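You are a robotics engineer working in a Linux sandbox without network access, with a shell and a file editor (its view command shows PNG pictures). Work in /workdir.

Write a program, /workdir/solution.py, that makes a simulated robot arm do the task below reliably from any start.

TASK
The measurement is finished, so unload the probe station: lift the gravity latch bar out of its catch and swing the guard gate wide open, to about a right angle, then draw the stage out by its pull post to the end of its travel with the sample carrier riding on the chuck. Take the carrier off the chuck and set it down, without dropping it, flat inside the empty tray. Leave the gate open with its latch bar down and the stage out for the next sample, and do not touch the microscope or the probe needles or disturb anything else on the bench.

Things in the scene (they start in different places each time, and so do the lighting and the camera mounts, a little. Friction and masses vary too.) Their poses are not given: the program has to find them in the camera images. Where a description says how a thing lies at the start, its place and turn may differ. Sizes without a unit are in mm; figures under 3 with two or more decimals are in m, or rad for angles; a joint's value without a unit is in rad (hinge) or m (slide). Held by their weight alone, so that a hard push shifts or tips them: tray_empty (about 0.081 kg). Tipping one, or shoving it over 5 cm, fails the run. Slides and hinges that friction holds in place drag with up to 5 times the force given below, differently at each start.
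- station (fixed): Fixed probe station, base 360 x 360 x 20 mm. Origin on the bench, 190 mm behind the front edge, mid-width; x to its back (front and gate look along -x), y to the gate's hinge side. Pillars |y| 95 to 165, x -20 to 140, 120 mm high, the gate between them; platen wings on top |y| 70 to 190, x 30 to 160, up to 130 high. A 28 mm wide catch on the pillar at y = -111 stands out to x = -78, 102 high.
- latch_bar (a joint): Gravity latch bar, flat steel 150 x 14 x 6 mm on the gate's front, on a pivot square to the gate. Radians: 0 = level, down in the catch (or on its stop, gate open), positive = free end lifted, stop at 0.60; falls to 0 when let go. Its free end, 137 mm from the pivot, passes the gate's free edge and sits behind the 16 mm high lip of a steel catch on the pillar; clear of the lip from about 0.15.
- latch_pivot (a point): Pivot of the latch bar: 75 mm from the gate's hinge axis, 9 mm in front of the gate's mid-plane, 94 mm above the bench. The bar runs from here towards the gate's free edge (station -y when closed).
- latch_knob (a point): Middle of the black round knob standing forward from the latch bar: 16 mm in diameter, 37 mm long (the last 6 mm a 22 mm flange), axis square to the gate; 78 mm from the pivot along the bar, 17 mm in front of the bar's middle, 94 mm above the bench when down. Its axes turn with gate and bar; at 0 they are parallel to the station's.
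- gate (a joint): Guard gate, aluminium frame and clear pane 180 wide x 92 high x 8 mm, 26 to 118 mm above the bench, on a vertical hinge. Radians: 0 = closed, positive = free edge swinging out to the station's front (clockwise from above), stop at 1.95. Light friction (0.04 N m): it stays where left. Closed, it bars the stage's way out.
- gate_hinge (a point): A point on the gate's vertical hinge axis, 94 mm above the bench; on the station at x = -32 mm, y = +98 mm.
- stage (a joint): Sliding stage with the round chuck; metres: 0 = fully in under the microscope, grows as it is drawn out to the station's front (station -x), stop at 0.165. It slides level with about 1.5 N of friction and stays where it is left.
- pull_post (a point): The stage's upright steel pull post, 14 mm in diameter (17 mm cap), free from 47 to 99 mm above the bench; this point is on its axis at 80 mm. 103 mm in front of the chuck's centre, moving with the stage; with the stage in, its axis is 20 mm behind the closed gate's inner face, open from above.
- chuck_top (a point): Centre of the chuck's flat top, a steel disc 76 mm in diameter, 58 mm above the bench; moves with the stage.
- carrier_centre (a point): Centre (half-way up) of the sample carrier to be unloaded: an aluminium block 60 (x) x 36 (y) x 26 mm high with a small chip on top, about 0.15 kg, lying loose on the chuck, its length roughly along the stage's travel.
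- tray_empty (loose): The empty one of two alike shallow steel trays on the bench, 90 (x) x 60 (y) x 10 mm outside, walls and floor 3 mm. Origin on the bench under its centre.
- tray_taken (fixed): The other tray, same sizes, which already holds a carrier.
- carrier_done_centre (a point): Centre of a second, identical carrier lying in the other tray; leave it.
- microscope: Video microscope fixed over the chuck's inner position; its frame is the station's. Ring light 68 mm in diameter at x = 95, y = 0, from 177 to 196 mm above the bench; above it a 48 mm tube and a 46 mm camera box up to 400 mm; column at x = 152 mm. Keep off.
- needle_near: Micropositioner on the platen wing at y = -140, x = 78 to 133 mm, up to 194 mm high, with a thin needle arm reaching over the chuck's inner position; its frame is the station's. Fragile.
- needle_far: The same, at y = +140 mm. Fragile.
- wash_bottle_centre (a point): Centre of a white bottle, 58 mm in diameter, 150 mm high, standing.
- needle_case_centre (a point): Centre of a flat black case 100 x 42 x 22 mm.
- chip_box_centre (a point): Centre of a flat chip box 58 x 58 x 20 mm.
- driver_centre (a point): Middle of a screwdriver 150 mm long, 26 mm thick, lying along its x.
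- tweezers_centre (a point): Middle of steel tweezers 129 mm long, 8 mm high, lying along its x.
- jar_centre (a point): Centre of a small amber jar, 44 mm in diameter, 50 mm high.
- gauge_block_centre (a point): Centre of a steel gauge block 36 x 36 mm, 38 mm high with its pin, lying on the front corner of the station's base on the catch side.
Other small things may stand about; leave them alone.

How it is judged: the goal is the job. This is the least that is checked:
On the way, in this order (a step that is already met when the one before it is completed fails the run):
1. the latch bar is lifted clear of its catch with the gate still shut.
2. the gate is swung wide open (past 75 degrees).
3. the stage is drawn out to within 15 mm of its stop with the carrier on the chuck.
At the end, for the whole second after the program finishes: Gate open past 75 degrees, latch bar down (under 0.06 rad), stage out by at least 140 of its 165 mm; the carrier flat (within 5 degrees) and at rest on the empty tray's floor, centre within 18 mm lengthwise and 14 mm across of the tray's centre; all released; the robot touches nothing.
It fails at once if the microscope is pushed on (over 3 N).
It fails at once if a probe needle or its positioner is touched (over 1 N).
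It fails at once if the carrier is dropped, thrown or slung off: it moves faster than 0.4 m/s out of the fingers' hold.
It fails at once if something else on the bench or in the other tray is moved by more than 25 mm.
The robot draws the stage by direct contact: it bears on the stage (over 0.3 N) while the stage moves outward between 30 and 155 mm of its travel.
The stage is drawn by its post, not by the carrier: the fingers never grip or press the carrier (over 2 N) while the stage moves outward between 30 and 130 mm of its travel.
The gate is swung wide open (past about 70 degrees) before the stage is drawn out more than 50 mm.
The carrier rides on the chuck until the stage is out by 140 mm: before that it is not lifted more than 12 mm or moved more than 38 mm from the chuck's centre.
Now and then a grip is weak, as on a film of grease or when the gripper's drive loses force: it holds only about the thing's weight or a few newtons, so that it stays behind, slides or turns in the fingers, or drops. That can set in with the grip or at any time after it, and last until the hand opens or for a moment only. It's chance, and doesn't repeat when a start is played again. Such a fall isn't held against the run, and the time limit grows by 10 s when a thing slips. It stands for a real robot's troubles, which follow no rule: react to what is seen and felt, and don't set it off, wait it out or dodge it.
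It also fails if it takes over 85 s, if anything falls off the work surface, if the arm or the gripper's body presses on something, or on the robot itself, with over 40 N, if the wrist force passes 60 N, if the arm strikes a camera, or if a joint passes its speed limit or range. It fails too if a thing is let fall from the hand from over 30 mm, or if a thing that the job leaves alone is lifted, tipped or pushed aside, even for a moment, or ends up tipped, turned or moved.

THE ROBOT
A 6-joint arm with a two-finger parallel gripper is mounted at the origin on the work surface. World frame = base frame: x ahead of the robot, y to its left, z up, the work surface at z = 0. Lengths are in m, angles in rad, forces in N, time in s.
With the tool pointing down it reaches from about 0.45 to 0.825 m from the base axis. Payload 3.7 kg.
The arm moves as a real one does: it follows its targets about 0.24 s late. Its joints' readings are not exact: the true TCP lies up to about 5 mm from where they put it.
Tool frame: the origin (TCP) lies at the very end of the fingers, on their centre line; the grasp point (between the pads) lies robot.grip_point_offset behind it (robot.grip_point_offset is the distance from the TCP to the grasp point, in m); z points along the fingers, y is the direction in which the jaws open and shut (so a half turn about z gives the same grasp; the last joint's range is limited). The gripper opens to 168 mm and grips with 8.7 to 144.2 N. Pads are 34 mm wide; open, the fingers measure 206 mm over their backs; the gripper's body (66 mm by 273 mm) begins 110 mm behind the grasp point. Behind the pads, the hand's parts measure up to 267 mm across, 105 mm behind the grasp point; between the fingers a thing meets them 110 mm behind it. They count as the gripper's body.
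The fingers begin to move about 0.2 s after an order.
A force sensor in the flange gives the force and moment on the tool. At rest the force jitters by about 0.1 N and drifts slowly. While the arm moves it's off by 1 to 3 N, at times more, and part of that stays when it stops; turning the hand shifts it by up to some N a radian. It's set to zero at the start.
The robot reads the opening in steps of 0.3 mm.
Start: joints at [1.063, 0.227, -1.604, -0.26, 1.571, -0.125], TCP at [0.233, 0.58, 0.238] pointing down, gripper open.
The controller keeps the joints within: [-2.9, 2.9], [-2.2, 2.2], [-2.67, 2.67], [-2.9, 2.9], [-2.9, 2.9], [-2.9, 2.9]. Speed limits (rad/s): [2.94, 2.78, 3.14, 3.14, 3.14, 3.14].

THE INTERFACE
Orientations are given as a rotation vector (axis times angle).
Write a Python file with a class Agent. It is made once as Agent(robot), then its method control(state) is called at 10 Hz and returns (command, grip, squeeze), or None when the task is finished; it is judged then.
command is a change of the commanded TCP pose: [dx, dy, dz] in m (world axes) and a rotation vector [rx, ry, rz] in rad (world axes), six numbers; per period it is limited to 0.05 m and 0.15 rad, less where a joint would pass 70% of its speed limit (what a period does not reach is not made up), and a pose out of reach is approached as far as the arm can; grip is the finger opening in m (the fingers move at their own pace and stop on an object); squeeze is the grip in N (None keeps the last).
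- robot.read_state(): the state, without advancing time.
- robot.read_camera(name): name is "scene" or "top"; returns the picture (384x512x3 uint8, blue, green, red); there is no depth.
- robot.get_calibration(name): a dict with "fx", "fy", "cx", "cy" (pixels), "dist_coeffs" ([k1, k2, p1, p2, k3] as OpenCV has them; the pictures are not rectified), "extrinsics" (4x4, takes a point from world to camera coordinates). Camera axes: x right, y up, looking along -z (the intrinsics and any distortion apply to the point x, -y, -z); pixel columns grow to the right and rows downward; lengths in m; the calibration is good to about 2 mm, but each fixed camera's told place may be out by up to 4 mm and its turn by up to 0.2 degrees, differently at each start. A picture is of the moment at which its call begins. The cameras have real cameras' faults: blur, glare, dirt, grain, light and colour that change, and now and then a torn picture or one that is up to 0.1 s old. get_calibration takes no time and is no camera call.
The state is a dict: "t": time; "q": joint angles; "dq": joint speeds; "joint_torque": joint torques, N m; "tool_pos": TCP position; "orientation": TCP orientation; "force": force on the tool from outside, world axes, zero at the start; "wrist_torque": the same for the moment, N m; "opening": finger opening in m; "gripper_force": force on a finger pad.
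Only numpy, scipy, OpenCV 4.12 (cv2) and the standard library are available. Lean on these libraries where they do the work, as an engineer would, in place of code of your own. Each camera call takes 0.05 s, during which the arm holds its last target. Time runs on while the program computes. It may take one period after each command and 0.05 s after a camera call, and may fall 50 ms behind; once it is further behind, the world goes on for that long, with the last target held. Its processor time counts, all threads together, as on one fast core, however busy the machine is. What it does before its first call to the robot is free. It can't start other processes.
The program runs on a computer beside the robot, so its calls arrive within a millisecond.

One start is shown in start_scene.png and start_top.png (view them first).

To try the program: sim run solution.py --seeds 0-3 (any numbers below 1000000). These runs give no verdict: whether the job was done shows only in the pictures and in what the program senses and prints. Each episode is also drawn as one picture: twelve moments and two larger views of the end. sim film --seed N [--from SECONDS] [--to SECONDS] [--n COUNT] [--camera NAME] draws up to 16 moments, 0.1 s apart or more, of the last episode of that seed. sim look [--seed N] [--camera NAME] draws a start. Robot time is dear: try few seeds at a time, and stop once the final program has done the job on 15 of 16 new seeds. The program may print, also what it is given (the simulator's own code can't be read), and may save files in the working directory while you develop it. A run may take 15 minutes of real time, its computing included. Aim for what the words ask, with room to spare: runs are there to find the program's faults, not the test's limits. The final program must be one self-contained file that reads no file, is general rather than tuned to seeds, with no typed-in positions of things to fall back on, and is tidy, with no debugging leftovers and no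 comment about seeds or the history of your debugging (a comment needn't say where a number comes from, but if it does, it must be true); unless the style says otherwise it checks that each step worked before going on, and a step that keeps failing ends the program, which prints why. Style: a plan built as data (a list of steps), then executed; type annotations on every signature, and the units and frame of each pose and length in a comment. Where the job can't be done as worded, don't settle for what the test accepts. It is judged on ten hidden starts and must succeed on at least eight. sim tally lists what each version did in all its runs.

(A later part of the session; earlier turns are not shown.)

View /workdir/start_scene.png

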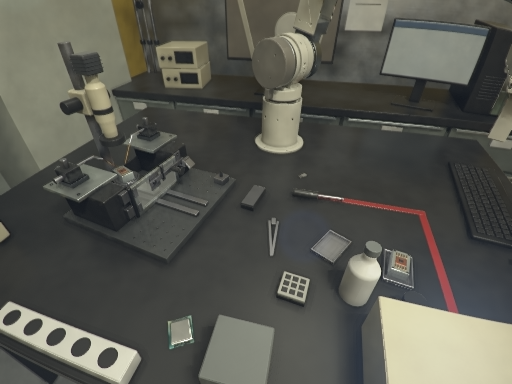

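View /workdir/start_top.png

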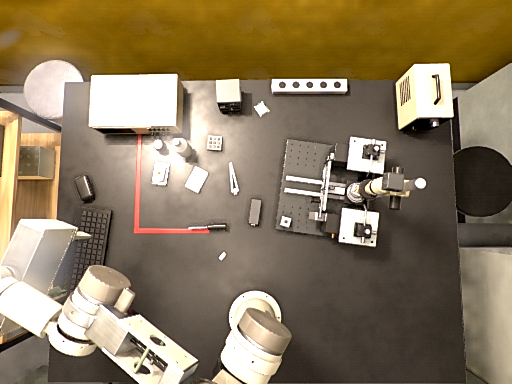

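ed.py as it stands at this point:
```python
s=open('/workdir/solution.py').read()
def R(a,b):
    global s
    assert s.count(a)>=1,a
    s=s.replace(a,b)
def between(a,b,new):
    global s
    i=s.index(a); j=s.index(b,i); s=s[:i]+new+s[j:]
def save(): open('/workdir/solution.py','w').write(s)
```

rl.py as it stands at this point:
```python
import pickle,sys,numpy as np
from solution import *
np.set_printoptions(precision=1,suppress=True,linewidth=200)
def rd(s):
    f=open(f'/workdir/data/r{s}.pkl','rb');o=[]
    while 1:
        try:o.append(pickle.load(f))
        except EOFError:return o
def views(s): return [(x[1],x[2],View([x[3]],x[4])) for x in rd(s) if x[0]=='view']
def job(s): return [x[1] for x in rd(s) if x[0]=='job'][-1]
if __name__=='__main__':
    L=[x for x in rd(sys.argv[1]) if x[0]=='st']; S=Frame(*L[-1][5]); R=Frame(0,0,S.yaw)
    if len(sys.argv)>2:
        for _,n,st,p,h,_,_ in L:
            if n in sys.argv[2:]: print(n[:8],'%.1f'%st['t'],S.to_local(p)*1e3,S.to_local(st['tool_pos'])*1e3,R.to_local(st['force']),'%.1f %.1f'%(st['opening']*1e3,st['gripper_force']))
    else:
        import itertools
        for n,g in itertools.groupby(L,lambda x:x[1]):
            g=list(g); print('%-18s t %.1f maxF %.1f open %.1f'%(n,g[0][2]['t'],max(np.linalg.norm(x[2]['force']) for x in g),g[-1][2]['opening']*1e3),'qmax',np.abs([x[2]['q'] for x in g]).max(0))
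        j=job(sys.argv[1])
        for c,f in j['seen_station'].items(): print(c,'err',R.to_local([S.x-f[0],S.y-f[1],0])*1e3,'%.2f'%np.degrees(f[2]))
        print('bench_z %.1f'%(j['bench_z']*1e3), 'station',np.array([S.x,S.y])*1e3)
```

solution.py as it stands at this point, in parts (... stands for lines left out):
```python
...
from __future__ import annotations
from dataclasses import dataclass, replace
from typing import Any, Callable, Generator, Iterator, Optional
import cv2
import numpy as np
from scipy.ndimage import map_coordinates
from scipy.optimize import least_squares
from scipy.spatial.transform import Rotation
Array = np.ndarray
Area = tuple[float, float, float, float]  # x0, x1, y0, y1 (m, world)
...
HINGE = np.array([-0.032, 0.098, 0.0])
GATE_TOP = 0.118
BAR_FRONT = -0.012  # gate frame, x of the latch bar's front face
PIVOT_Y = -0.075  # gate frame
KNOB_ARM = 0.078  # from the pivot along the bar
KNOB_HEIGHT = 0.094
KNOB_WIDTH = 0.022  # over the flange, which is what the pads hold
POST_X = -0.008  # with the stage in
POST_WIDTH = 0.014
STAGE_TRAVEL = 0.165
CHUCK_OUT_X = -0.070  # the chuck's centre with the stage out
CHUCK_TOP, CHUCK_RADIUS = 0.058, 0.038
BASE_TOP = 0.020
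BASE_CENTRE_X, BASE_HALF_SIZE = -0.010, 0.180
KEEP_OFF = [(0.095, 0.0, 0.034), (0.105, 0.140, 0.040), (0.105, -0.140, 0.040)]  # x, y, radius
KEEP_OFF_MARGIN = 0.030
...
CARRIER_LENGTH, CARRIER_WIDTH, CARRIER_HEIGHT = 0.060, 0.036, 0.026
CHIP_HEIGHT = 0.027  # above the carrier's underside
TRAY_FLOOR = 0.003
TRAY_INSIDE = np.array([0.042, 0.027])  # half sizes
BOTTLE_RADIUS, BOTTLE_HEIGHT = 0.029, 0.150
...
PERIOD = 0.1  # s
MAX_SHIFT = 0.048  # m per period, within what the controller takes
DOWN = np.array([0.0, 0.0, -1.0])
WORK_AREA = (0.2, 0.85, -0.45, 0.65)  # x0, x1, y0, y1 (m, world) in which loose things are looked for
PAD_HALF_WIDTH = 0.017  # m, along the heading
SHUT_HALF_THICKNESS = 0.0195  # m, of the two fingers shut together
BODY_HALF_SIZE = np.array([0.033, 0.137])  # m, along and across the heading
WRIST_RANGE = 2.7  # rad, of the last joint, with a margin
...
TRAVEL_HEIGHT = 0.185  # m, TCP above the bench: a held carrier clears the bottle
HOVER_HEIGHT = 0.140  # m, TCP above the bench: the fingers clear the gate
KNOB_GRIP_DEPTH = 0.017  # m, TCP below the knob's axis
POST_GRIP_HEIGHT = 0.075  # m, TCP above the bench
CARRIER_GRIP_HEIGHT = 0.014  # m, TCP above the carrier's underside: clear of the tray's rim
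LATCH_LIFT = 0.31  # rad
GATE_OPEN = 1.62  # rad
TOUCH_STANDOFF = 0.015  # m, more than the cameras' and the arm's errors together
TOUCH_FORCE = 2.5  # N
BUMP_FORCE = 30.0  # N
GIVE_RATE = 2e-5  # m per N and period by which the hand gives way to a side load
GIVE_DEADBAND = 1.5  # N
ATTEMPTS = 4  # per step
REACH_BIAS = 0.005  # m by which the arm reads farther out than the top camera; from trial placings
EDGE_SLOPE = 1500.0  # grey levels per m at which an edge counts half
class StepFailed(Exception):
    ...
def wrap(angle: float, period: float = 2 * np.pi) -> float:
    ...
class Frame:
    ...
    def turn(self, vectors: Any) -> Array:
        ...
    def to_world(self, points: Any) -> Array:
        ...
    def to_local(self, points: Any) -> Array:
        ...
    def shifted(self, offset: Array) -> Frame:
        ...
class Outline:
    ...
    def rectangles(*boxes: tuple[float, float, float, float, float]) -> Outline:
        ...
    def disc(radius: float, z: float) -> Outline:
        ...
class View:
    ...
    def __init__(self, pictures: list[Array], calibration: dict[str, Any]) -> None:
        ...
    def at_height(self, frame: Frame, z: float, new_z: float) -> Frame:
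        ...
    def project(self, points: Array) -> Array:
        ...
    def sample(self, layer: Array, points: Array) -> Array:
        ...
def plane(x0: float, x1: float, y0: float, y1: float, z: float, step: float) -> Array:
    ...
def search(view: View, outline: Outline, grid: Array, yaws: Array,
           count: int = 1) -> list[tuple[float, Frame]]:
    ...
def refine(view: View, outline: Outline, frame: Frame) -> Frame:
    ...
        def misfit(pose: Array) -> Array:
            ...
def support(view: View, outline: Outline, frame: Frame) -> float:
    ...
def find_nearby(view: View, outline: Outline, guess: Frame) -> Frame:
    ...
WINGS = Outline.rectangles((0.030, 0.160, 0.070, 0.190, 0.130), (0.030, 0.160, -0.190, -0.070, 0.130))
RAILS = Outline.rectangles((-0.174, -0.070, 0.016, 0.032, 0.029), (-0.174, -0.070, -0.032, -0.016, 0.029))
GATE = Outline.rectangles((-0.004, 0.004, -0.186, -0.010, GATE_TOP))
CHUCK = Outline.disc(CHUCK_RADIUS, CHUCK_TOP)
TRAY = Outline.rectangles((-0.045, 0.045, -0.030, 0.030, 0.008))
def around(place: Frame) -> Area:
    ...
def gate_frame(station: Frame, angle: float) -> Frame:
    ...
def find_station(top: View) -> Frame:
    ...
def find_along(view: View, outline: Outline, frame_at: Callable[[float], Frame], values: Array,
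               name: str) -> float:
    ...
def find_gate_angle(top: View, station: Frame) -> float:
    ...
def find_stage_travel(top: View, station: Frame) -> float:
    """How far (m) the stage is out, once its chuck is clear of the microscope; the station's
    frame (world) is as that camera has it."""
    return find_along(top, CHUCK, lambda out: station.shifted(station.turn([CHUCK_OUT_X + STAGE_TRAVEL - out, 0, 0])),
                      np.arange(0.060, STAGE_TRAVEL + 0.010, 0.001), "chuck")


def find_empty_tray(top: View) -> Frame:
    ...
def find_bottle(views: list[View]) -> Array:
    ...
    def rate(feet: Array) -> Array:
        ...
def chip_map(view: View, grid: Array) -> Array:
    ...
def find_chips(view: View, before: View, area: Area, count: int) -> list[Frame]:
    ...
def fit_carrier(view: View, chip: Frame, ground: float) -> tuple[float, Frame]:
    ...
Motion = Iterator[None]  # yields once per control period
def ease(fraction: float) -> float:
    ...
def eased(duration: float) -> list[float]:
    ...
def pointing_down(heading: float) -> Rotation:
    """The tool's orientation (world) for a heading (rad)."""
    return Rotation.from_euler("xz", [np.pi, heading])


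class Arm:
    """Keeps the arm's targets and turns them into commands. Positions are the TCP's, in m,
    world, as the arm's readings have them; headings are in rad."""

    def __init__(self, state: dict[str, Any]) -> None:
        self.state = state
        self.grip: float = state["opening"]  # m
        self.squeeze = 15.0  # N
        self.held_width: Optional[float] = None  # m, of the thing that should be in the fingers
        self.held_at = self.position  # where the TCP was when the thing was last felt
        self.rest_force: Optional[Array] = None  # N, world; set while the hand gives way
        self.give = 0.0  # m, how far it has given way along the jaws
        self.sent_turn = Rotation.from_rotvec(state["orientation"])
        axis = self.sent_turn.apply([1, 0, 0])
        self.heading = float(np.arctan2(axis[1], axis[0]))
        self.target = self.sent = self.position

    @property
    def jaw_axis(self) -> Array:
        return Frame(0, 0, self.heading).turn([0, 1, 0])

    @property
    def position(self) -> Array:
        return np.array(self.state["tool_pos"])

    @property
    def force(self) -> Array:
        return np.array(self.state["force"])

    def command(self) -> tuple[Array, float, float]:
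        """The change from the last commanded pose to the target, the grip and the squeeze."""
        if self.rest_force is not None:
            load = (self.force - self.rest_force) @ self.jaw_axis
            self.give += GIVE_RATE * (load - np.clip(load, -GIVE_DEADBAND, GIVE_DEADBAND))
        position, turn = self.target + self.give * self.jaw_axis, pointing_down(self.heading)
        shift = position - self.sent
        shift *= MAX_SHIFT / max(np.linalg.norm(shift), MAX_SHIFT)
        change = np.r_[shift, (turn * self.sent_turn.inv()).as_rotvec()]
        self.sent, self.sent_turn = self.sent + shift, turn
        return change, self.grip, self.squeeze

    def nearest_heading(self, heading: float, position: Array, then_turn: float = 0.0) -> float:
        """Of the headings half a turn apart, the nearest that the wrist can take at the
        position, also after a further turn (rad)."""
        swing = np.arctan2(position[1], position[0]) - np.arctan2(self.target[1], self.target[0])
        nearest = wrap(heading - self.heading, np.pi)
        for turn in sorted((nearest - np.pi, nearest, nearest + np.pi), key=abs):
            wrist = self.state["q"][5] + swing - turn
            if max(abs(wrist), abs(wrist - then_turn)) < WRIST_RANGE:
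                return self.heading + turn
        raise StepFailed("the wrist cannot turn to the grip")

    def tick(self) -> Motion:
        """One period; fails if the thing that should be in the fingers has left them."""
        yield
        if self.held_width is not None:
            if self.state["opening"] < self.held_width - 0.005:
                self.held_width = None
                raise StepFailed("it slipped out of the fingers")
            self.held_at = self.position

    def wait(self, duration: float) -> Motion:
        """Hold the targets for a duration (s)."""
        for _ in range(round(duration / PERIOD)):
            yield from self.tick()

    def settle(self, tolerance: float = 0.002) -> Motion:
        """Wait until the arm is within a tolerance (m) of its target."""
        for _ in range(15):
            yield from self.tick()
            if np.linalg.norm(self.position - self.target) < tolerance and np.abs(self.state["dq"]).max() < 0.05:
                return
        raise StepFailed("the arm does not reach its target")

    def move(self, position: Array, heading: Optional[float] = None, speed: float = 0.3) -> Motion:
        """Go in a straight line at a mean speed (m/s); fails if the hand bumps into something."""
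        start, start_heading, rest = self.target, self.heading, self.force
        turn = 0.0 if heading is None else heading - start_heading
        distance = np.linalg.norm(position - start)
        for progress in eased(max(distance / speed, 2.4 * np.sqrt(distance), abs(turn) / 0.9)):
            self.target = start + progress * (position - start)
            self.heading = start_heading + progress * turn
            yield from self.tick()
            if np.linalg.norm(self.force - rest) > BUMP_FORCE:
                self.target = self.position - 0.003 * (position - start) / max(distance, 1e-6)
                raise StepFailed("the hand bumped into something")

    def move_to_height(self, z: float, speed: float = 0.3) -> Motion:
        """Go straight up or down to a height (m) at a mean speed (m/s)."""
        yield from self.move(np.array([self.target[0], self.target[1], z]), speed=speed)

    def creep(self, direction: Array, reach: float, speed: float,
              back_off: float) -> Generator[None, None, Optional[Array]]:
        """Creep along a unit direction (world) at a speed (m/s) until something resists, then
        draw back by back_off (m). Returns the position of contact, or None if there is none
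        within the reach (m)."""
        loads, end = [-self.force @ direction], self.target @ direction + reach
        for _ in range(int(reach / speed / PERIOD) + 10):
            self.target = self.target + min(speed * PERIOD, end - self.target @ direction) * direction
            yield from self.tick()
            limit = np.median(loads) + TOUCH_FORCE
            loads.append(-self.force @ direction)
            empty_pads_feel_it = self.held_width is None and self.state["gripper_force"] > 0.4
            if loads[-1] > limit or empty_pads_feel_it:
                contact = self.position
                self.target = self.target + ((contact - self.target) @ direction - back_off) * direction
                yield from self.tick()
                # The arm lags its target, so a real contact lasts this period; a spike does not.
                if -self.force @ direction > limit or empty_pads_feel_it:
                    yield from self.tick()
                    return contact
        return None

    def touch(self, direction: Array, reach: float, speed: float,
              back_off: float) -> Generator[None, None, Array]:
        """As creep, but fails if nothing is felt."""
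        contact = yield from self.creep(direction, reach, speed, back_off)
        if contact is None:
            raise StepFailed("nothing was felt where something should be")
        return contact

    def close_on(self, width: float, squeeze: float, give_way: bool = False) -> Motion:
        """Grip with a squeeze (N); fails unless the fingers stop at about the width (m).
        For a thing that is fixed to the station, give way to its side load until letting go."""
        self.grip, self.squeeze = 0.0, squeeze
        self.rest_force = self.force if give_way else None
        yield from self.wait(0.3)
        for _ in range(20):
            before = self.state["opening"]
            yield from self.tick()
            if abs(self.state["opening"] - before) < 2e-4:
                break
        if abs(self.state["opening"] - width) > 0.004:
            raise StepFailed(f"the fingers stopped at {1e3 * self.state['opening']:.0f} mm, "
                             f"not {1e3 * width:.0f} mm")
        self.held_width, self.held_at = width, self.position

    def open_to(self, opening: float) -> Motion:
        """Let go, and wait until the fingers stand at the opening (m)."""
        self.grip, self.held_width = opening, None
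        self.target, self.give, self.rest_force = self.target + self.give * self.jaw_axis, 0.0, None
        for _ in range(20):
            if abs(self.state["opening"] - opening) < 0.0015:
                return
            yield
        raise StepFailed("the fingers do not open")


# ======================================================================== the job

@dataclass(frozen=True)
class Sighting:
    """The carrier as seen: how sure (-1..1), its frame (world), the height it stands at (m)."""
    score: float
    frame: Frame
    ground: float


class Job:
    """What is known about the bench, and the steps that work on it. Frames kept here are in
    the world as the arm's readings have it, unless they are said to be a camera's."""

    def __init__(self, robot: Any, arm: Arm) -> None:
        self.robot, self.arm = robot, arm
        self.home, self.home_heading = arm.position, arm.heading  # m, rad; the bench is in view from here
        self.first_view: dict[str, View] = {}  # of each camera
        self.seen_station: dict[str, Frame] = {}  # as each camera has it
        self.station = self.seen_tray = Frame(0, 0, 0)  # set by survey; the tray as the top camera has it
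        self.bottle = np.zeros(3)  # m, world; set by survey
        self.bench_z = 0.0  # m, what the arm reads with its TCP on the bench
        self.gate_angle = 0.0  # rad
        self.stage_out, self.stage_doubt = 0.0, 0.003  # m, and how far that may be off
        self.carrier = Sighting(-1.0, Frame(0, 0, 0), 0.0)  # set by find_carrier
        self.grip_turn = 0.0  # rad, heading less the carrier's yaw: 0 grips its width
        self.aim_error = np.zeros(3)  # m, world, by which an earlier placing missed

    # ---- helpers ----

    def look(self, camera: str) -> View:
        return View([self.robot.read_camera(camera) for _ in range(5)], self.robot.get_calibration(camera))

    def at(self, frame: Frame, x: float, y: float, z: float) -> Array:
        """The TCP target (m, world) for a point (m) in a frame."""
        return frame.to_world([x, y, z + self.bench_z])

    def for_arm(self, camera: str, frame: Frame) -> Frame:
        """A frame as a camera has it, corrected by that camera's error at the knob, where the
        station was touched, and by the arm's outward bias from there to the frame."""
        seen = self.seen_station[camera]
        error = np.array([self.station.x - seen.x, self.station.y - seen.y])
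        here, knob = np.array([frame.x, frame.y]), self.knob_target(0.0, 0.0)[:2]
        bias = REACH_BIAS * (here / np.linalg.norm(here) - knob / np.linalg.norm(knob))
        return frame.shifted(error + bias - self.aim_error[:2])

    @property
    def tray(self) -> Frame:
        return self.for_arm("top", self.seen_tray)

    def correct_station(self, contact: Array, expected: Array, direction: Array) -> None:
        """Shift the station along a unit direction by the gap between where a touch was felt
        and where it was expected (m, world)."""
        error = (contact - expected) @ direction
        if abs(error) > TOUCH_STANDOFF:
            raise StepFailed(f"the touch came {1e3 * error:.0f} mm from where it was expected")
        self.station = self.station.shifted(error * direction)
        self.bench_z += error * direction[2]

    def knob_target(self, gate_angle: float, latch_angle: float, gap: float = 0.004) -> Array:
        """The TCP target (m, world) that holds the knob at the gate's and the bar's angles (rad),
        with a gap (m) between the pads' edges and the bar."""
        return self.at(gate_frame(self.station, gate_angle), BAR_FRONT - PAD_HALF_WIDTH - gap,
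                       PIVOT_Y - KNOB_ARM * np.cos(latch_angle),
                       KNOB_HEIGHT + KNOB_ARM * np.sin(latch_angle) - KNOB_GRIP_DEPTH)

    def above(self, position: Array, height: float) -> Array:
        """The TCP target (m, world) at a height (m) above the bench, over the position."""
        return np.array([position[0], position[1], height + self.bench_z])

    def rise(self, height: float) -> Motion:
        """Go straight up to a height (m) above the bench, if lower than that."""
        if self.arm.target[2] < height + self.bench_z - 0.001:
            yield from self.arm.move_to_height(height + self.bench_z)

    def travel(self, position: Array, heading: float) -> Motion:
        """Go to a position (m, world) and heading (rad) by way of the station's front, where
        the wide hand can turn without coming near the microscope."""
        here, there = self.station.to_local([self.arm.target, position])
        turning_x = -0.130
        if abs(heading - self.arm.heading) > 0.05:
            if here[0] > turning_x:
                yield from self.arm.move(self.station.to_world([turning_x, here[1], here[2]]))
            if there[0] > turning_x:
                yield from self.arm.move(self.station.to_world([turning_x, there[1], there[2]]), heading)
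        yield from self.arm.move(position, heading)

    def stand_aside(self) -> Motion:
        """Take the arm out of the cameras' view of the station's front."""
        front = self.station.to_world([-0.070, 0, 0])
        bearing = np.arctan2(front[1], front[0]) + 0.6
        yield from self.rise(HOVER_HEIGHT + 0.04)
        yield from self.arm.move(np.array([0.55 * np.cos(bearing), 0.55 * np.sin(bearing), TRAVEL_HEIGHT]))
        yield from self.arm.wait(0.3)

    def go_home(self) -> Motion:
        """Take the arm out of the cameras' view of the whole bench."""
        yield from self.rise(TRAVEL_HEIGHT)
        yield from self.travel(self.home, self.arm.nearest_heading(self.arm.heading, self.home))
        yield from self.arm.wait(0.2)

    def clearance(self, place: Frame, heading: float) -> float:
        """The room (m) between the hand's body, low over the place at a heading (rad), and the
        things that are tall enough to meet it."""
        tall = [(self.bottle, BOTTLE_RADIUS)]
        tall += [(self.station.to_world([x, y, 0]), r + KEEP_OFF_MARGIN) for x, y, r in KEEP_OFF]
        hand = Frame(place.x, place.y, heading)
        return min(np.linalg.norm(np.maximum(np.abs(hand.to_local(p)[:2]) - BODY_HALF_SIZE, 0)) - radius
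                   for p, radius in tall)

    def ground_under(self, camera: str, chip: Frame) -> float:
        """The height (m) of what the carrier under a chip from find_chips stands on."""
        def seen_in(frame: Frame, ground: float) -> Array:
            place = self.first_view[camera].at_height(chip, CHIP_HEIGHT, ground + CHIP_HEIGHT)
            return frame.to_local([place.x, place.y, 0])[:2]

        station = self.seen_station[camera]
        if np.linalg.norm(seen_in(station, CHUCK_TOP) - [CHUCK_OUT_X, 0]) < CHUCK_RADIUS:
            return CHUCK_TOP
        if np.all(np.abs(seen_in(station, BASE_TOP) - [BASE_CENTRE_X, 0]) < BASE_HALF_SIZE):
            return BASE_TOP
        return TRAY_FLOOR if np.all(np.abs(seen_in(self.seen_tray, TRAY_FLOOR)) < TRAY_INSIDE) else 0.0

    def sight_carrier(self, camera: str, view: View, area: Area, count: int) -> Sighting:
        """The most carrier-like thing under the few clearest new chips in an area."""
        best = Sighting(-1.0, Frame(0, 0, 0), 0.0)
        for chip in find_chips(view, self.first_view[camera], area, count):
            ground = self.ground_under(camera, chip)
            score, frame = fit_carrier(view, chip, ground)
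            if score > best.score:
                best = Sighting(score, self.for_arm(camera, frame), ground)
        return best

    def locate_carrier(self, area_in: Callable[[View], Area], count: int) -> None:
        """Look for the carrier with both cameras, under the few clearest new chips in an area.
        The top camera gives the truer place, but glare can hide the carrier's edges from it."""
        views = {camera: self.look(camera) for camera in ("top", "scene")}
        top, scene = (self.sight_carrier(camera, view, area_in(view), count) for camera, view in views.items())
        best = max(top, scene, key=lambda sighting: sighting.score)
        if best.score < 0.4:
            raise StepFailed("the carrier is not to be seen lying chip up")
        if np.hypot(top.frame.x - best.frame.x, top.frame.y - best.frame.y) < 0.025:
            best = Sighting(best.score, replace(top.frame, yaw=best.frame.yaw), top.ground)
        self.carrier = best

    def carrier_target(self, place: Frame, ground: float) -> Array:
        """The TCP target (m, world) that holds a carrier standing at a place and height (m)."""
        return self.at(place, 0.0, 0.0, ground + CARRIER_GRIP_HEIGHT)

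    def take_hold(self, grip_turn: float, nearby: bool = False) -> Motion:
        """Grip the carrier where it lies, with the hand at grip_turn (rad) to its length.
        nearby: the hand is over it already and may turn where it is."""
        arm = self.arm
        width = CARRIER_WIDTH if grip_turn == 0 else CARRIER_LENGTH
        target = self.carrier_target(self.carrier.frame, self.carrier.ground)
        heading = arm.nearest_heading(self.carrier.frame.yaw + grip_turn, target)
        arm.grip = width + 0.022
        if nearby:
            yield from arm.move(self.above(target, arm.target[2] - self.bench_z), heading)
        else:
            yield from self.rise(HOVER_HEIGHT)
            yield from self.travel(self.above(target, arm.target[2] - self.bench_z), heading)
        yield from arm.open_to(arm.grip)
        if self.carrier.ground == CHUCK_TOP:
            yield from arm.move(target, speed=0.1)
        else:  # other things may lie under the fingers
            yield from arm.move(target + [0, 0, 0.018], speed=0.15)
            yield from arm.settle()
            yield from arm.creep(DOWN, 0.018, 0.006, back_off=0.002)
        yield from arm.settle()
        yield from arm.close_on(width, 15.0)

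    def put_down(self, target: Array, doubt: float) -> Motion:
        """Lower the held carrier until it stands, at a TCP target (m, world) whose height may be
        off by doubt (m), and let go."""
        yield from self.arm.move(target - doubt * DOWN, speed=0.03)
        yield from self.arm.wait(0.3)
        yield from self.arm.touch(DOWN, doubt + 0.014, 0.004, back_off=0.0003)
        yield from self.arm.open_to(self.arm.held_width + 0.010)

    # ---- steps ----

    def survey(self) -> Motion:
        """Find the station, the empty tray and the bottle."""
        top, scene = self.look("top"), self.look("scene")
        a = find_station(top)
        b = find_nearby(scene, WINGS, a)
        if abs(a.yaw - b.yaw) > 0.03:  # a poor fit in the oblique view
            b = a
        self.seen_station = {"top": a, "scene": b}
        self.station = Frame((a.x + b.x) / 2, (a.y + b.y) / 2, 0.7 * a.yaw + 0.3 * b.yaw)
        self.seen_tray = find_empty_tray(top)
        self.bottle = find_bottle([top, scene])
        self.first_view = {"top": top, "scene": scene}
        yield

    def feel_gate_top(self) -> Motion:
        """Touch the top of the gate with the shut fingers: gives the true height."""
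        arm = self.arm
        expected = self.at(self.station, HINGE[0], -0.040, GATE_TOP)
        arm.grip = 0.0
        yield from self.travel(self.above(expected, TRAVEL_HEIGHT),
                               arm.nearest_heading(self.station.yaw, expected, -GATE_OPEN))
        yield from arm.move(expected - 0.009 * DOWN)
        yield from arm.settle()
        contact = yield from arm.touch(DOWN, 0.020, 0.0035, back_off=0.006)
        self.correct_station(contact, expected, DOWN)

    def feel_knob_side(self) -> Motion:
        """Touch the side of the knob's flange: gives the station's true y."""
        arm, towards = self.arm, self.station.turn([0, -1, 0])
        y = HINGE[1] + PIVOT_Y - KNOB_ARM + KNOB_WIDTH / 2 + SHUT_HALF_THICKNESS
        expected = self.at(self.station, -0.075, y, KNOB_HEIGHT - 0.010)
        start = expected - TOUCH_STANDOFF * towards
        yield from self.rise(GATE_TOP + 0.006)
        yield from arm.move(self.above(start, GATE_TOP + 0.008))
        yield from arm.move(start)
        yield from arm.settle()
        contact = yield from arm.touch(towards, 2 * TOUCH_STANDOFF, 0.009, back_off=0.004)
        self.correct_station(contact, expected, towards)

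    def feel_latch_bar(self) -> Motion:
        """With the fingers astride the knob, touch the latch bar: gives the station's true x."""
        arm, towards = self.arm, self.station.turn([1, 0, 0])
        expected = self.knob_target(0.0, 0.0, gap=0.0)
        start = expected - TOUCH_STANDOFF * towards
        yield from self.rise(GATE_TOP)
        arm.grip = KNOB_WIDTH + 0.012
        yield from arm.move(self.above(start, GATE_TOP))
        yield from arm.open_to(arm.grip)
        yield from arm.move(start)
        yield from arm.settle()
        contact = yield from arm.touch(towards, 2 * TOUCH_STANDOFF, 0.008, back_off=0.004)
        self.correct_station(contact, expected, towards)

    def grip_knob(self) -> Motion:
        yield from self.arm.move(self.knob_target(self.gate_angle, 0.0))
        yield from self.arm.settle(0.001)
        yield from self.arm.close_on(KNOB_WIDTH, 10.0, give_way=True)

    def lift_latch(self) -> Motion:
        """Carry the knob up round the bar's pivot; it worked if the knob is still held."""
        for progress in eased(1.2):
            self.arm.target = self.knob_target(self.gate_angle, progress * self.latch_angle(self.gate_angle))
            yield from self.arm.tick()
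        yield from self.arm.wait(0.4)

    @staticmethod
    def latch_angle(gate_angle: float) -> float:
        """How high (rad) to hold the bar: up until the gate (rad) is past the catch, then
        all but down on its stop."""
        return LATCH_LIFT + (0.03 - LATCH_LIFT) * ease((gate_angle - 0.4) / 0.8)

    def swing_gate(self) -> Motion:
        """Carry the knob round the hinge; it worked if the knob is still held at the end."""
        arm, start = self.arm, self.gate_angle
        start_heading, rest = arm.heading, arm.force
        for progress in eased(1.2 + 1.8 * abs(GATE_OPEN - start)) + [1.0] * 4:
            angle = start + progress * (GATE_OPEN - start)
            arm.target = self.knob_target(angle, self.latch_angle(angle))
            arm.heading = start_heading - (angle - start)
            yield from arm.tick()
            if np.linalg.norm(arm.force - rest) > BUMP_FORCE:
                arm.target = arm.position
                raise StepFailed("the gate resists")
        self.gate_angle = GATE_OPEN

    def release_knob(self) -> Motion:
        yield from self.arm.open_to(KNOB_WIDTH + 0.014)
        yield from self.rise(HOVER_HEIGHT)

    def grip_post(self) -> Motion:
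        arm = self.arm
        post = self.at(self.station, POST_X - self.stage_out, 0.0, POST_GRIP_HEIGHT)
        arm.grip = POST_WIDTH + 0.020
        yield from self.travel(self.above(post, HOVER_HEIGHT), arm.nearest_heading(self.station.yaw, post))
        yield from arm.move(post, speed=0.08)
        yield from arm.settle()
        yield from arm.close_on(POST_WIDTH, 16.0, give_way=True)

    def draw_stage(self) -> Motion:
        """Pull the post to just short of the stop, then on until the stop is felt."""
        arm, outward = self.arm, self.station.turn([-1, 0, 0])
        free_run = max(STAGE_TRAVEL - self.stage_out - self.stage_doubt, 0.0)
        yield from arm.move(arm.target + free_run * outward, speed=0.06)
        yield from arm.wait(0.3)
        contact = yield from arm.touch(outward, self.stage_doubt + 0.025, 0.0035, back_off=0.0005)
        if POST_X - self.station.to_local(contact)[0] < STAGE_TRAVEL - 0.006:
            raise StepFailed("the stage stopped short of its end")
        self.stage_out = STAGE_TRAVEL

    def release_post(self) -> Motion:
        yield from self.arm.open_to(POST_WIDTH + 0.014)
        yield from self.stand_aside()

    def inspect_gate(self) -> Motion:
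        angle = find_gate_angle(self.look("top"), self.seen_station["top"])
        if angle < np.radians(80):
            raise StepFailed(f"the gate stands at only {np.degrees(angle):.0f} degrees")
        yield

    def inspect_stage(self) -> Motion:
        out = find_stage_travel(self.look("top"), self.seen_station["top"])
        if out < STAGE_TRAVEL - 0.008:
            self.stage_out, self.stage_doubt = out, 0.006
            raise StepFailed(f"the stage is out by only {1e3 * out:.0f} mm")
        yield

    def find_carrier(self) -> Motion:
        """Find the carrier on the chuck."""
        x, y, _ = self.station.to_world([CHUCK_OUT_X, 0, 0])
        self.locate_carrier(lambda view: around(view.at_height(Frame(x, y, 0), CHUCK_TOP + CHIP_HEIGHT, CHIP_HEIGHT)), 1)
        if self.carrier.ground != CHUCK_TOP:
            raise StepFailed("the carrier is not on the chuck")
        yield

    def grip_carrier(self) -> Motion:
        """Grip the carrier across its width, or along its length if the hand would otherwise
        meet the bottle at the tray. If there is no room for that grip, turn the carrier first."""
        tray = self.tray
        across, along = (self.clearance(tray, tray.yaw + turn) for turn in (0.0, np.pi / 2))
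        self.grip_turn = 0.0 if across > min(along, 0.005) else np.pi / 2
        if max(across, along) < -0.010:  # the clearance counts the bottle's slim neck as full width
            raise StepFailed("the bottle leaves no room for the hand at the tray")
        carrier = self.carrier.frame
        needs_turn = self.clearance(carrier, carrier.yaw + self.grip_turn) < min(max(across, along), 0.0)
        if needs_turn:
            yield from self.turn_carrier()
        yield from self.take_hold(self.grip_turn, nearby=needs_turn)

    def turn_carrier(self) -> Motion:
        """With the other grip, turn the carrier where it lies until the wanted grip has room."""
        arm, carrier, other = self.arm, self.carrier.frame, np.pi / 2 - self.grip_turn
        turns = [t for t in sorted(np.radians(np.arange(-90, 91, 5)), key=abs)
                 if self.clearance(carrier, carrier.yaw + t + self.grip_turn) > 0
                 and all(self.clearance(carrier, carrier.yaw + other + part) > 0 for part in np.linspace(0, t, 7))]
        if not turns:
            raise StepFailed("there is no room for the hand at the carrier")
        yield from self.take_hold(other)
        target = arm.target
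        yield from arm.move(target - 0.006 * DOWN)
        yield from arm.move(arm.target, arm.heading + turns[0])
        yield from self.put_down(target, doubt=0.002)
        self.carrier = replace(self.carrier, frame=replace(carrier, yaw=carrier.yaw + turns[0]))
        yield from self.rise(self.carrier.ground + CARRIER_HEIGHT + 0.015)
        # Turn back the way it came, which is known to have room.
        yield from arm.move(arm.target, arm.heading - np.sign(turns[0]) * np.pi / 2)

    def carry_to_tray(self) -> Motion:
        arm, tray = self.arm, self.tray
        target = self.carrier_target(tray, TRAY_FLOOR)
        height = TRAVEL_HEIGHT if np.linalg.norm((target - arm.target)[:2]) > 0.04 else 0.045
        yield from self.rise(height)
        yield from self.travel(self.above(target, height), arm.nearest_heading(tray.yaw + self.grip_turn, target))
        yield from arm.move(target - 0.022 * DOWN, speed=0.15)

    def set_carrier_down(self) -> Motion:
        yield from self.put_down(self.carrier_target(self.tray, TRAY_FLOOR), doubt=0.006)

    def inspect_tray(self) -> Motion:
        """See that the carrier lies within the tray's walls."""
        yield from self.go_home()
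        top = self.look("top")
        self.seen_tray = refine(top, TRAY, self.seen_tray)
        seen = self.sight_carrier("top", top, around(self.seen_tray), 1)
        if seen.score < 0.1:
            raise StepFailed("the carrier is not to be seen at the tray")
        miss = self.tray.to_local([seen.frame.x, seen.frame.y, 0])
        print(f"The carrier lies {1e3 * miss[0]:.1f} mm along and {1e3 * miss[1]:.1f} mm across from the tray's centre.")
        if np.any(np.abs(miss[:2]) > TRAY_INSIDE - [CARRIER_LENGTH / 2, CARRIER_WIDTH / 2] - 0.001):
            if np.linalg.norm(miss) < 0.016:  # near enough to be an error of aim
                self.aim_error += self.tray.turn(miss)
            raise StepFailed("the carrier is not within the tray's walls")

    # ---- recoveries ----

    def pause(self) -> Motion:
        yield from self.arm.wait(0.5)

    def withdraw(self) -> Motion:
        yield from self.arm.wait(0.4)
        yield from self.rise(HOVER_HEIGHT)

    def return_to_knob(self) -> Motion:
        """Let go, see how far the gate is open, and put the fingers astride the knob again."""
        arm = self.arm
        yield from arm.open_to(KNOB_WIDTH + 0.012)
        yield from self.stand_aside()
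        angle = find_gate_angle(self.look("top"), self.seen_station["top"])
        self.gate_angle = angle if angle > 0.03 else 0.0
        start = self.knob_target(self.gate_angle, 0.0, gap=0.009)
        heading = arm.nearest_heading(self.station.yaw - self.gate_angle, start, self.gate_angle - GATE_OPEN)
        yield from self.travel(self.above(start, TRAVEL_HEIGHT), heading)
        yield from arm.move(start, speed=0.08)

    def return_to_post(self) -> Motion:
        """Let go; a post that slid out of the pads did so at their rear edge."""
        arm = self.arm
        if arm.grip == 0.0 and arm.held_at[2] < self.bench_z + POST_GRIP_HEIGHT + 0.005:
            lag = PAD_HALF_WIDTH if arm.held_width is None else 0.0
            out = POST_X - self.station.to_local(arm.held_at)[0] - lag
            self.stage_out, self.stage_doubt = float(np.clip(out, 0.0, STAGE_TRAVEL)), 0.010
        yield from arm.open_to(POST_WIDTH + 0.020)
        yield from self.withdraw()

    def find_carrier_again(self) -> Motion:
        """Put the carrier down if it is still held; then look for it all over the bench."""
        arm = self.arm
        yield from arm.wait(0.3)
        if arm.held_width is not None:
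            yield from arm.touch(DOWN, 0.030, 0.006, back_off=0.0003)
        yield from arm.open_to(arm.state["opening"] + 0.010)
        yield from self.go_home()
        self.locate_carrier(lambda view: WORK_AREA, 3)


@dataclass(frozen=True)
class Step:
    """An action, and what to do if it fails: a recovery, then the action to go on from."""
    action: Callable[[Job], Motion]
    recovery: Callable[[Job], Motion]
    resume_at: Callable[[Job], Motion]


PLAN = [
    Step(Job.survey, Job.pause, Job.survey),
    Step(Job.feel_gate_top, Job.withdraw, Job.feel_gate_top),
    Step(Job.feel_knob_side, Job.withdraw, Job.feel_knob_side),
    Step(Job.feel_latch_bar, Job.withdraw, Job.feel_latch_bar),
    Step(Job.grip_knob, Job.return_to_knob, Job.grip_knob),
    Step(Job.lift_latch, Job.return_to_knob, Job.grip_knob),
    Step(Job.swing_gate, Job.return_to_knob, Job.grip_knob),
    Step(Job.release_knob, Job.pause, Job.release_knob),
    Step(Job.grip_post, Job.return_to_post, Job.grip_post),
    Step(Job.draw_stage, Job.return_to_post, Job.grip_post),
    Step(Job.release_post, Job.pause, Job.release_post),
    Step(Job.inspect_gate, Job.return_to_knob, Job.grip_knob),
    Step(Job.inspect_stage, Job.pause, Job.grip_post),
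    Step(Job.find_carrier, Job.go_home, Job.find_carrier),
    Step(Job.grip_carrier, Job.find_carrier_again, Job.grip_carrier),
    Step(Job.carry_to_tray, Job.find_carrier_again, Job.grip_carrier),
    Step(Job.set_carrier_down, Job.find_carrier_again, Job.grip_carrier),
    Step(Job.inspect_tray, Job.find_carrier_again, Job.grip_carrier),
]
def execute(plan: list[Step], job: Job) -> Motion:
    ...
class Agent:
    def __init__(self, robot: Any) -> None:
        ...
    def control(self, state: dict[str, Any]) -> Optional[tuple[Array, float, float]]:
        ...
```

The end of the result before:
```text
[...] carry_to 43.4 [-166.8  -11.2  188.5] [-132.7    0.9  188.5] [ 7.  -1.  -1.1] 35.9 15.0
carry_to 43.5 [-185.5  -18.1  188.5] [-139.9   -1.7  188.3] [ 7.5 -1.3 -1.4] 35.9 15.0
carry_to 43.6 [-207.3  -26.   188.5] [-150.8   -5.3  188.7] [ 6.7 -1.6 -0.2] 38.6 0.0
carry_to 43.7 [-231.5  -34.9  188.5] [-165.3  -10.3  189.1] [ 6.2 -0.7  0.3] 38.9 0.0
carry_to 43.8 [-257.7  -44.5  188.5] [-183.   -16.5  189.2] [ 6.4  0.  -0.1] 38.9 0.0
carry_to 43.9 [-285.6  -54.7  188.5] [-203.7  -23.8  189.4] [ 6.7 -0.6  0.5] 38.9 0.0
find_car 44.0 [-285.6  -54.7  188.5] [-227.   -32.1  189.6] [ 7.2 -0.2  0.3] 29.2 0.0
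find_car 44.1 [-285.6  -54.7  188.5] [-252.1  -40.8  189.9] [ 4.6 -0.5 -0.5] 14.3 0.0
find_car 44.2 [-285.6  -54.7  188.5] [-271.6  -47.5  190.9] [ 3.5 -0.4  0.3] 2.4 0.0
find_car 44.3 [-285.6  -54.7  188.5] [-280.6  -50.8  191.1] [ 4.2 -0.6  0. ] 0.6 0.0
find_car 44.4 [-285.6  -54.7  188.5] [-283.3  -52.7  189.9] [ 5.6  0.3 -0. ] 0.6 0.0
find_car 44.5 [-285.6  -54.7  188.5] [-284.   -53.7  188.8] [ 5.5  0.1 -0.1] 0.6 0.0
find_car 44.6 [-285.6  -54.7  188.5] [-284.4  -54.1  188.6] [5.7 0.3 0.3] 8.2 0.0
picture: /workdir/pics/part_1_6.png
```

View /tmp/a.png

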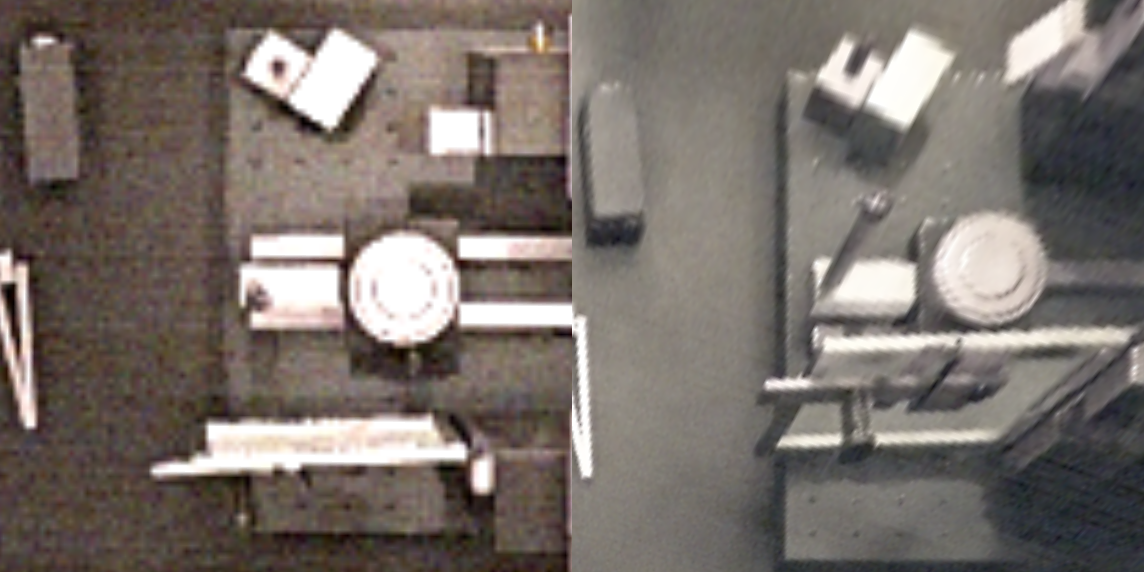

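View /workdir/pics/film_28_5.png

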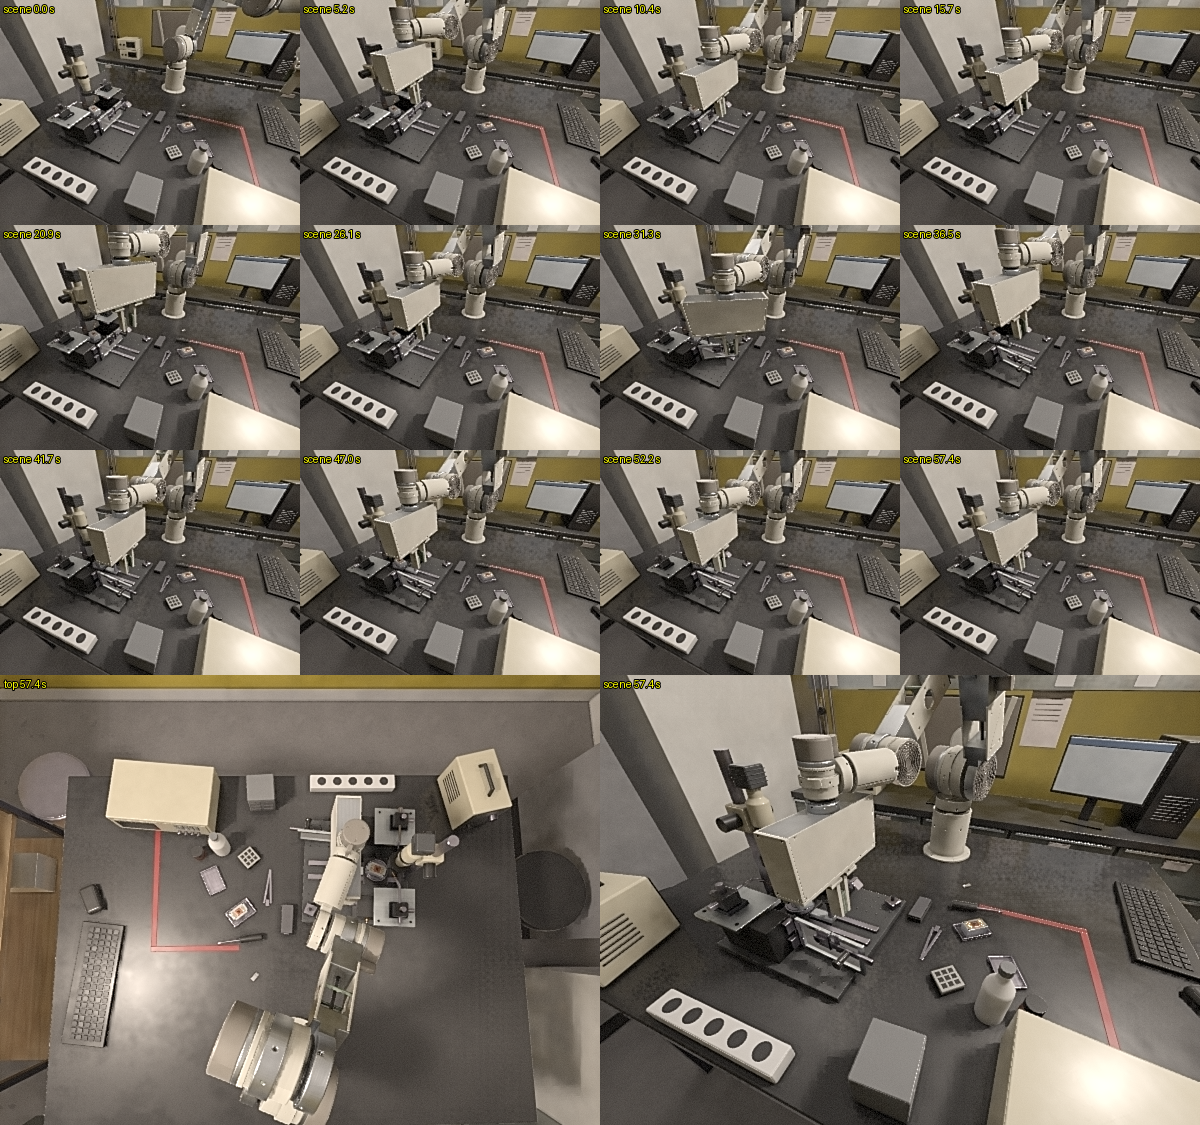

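```bash
cd /workdir; python3 - <<'E'
from ed import *
R('''    """How far (m) the stage is out, once its chuck is clear of the microscope; the station's
    frame (world) is as that camera has it."""''','''    """How far (m) the stage is out; the station's frame (world) is as that camera has it."""''')
R("np.arange(0.060, STAGE_TRAVEL + 0.010, 0.001)","np.arange(-0.010, STAGE_TRAVEL + 0.010, 0.001)")
between("    def return_to_post","    def find_carrier_again",'''    def find_post_again(self) -> Motion:
        """Let go, and see how far the stage is out."""
        yield from self.arm.open_to(POST_WIDTH + 0.020)
        yield from self.stand_aside()
        out = find_stage_travel(self.look("top"), self.seen_station["top"])
        self.stage_out, self.stage_doubt = float(np.clip(out, 0.0, STAGE_TRAVEL)), 0.006

''')
R("return_to_post","find_post_again")
R("            self.stage_out, self.stage_doubt = out, 0.006\n","")
R("Step(Job.inspect_stage, Job.pause,","Step(Job.inspect_stage, Job.find_post_again,")
R("        self.held_at = self.position  # where the TCP was when the thing was last felt\n","")
between("        if self.held_width is not None:\n            if self.state","    def wait(",'''        if self.held_width is not None and self.state["opening"] < self.held_width - 0.005:
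            self.held_width = None
            raise StepFailed("it slipped out of the fingers")

''')
R("self.held_width, self.held_at = width, self.position","self.held_width = width")
between("    def locate_carrier","    def carrier_target",'''    def locate_carrier(self, area_in: Callable[[View], Area], count: int, lone_score: float) -> None:
        """Look for the carrier with both cameras, under the few clearest new chips in an area.
        What only one camera shows must reach lone_score. The top camera gives the truer place,
        but glare can hide the carrier's edges, and so its yaw, from it."""
        views = {camera: self.look(camera) for camera in ("top", "scene")}
        top, scene = (self.sight_carrier(camera, view, area_in(view), count) for camera, view in views.items())
        best = max(top, scene, key=lambda sighting: sighting.score)
        agree = np.hypot(top.frame.x - scene.frame.x, top.frame.y - scene.frame.y) < 0.025
        if best.score < (0.4 if agree else lone_score):
            raise StepFailed("the carrier is not to be seen lying chip up")
        self.carrier = Sighting(best.score, replace(top.frame, yaw=best.frame.yaw), top.ground) if agree else best

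''')
R('''        self.locate_carrier(lambda view: around(view.at_height(Frame(x, y, 0), CHUCK_TOP + CHIP_HEIGHT, CHIP_HEIGHT)), 1)
''','''        self.locate_carrier(lambda view: around(view.at_height(Frame(x, y, 0), CHUCK_TOP + CHIP_HEIGHT, CHIP_HEIGHT)),
                            count=1, lone_score=0.4)
''')
R("lambda view: WORK_AREA, 3)","lambda view: WORK_AREA, count=3, lone_score=0.8)")
save()
E
cat > t11.py <<'E'
from rl import *
for s in (0,105,1,2,3,4,5,6,7,142,114,155,153):
    j=job(s); S=Frame(*j['seen_station']['top']); T=views(s)[0][2]
    L=[x for x in rd(s) if x[0]=='st']; A=Frame(*L[-1][5])
    k=[x for x in L if x[1]=='lift_latch'][0]; p=[x for x in L if x[1]=='draw_stage'][2]
    try: o=find_stage_travel(T,S)*1e3
    except StepFailed as e: o=np.nan
    print(s,'%.1f %.2f'%(o,support(T,CHUCK,S.shifted(S.turn([.095,0,0])))),'knob %.1f post %.1f'%(A.to_local(k[2]['tool_pos'])[1]*1e3+55,A.to_local(p[2]['tool_pos'])[1]*1e3))
T=views(5)[-2][2]; print(find_stage_travel(T,Frame(*job(5)['seen_station']['top'])))
E
python3 t11.py
```

```text
0 0.6 0.56 knob 0.9 post 0.8
105 0.4 0.56 knob 0.8 post 0.8
1 -0.4 0.57 knob 1.4 post 1.3
2 0.5 0.54 knob 1.4 post 1.3
3 0.6 0.54 knob 1.3 post 1.1
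4 0.4 0.44 knob 1.3 post 1.3
5 1.5 0.54 knob 1.4 post 1.3
6 0.4 0.60 knob 1.3 post 1.0
7 0.4 0.55 knob 1.5 post 1.2
142 -0.0 0.58 knob 1.3 post 1.3
114 1.1 0.55 knob 1.3 post 1.2
155 -0.5 0.66 knob 1.4 post 1.4
153 1.0 0.72 knob 1.1 post 1.1
0.03995845455228262
```

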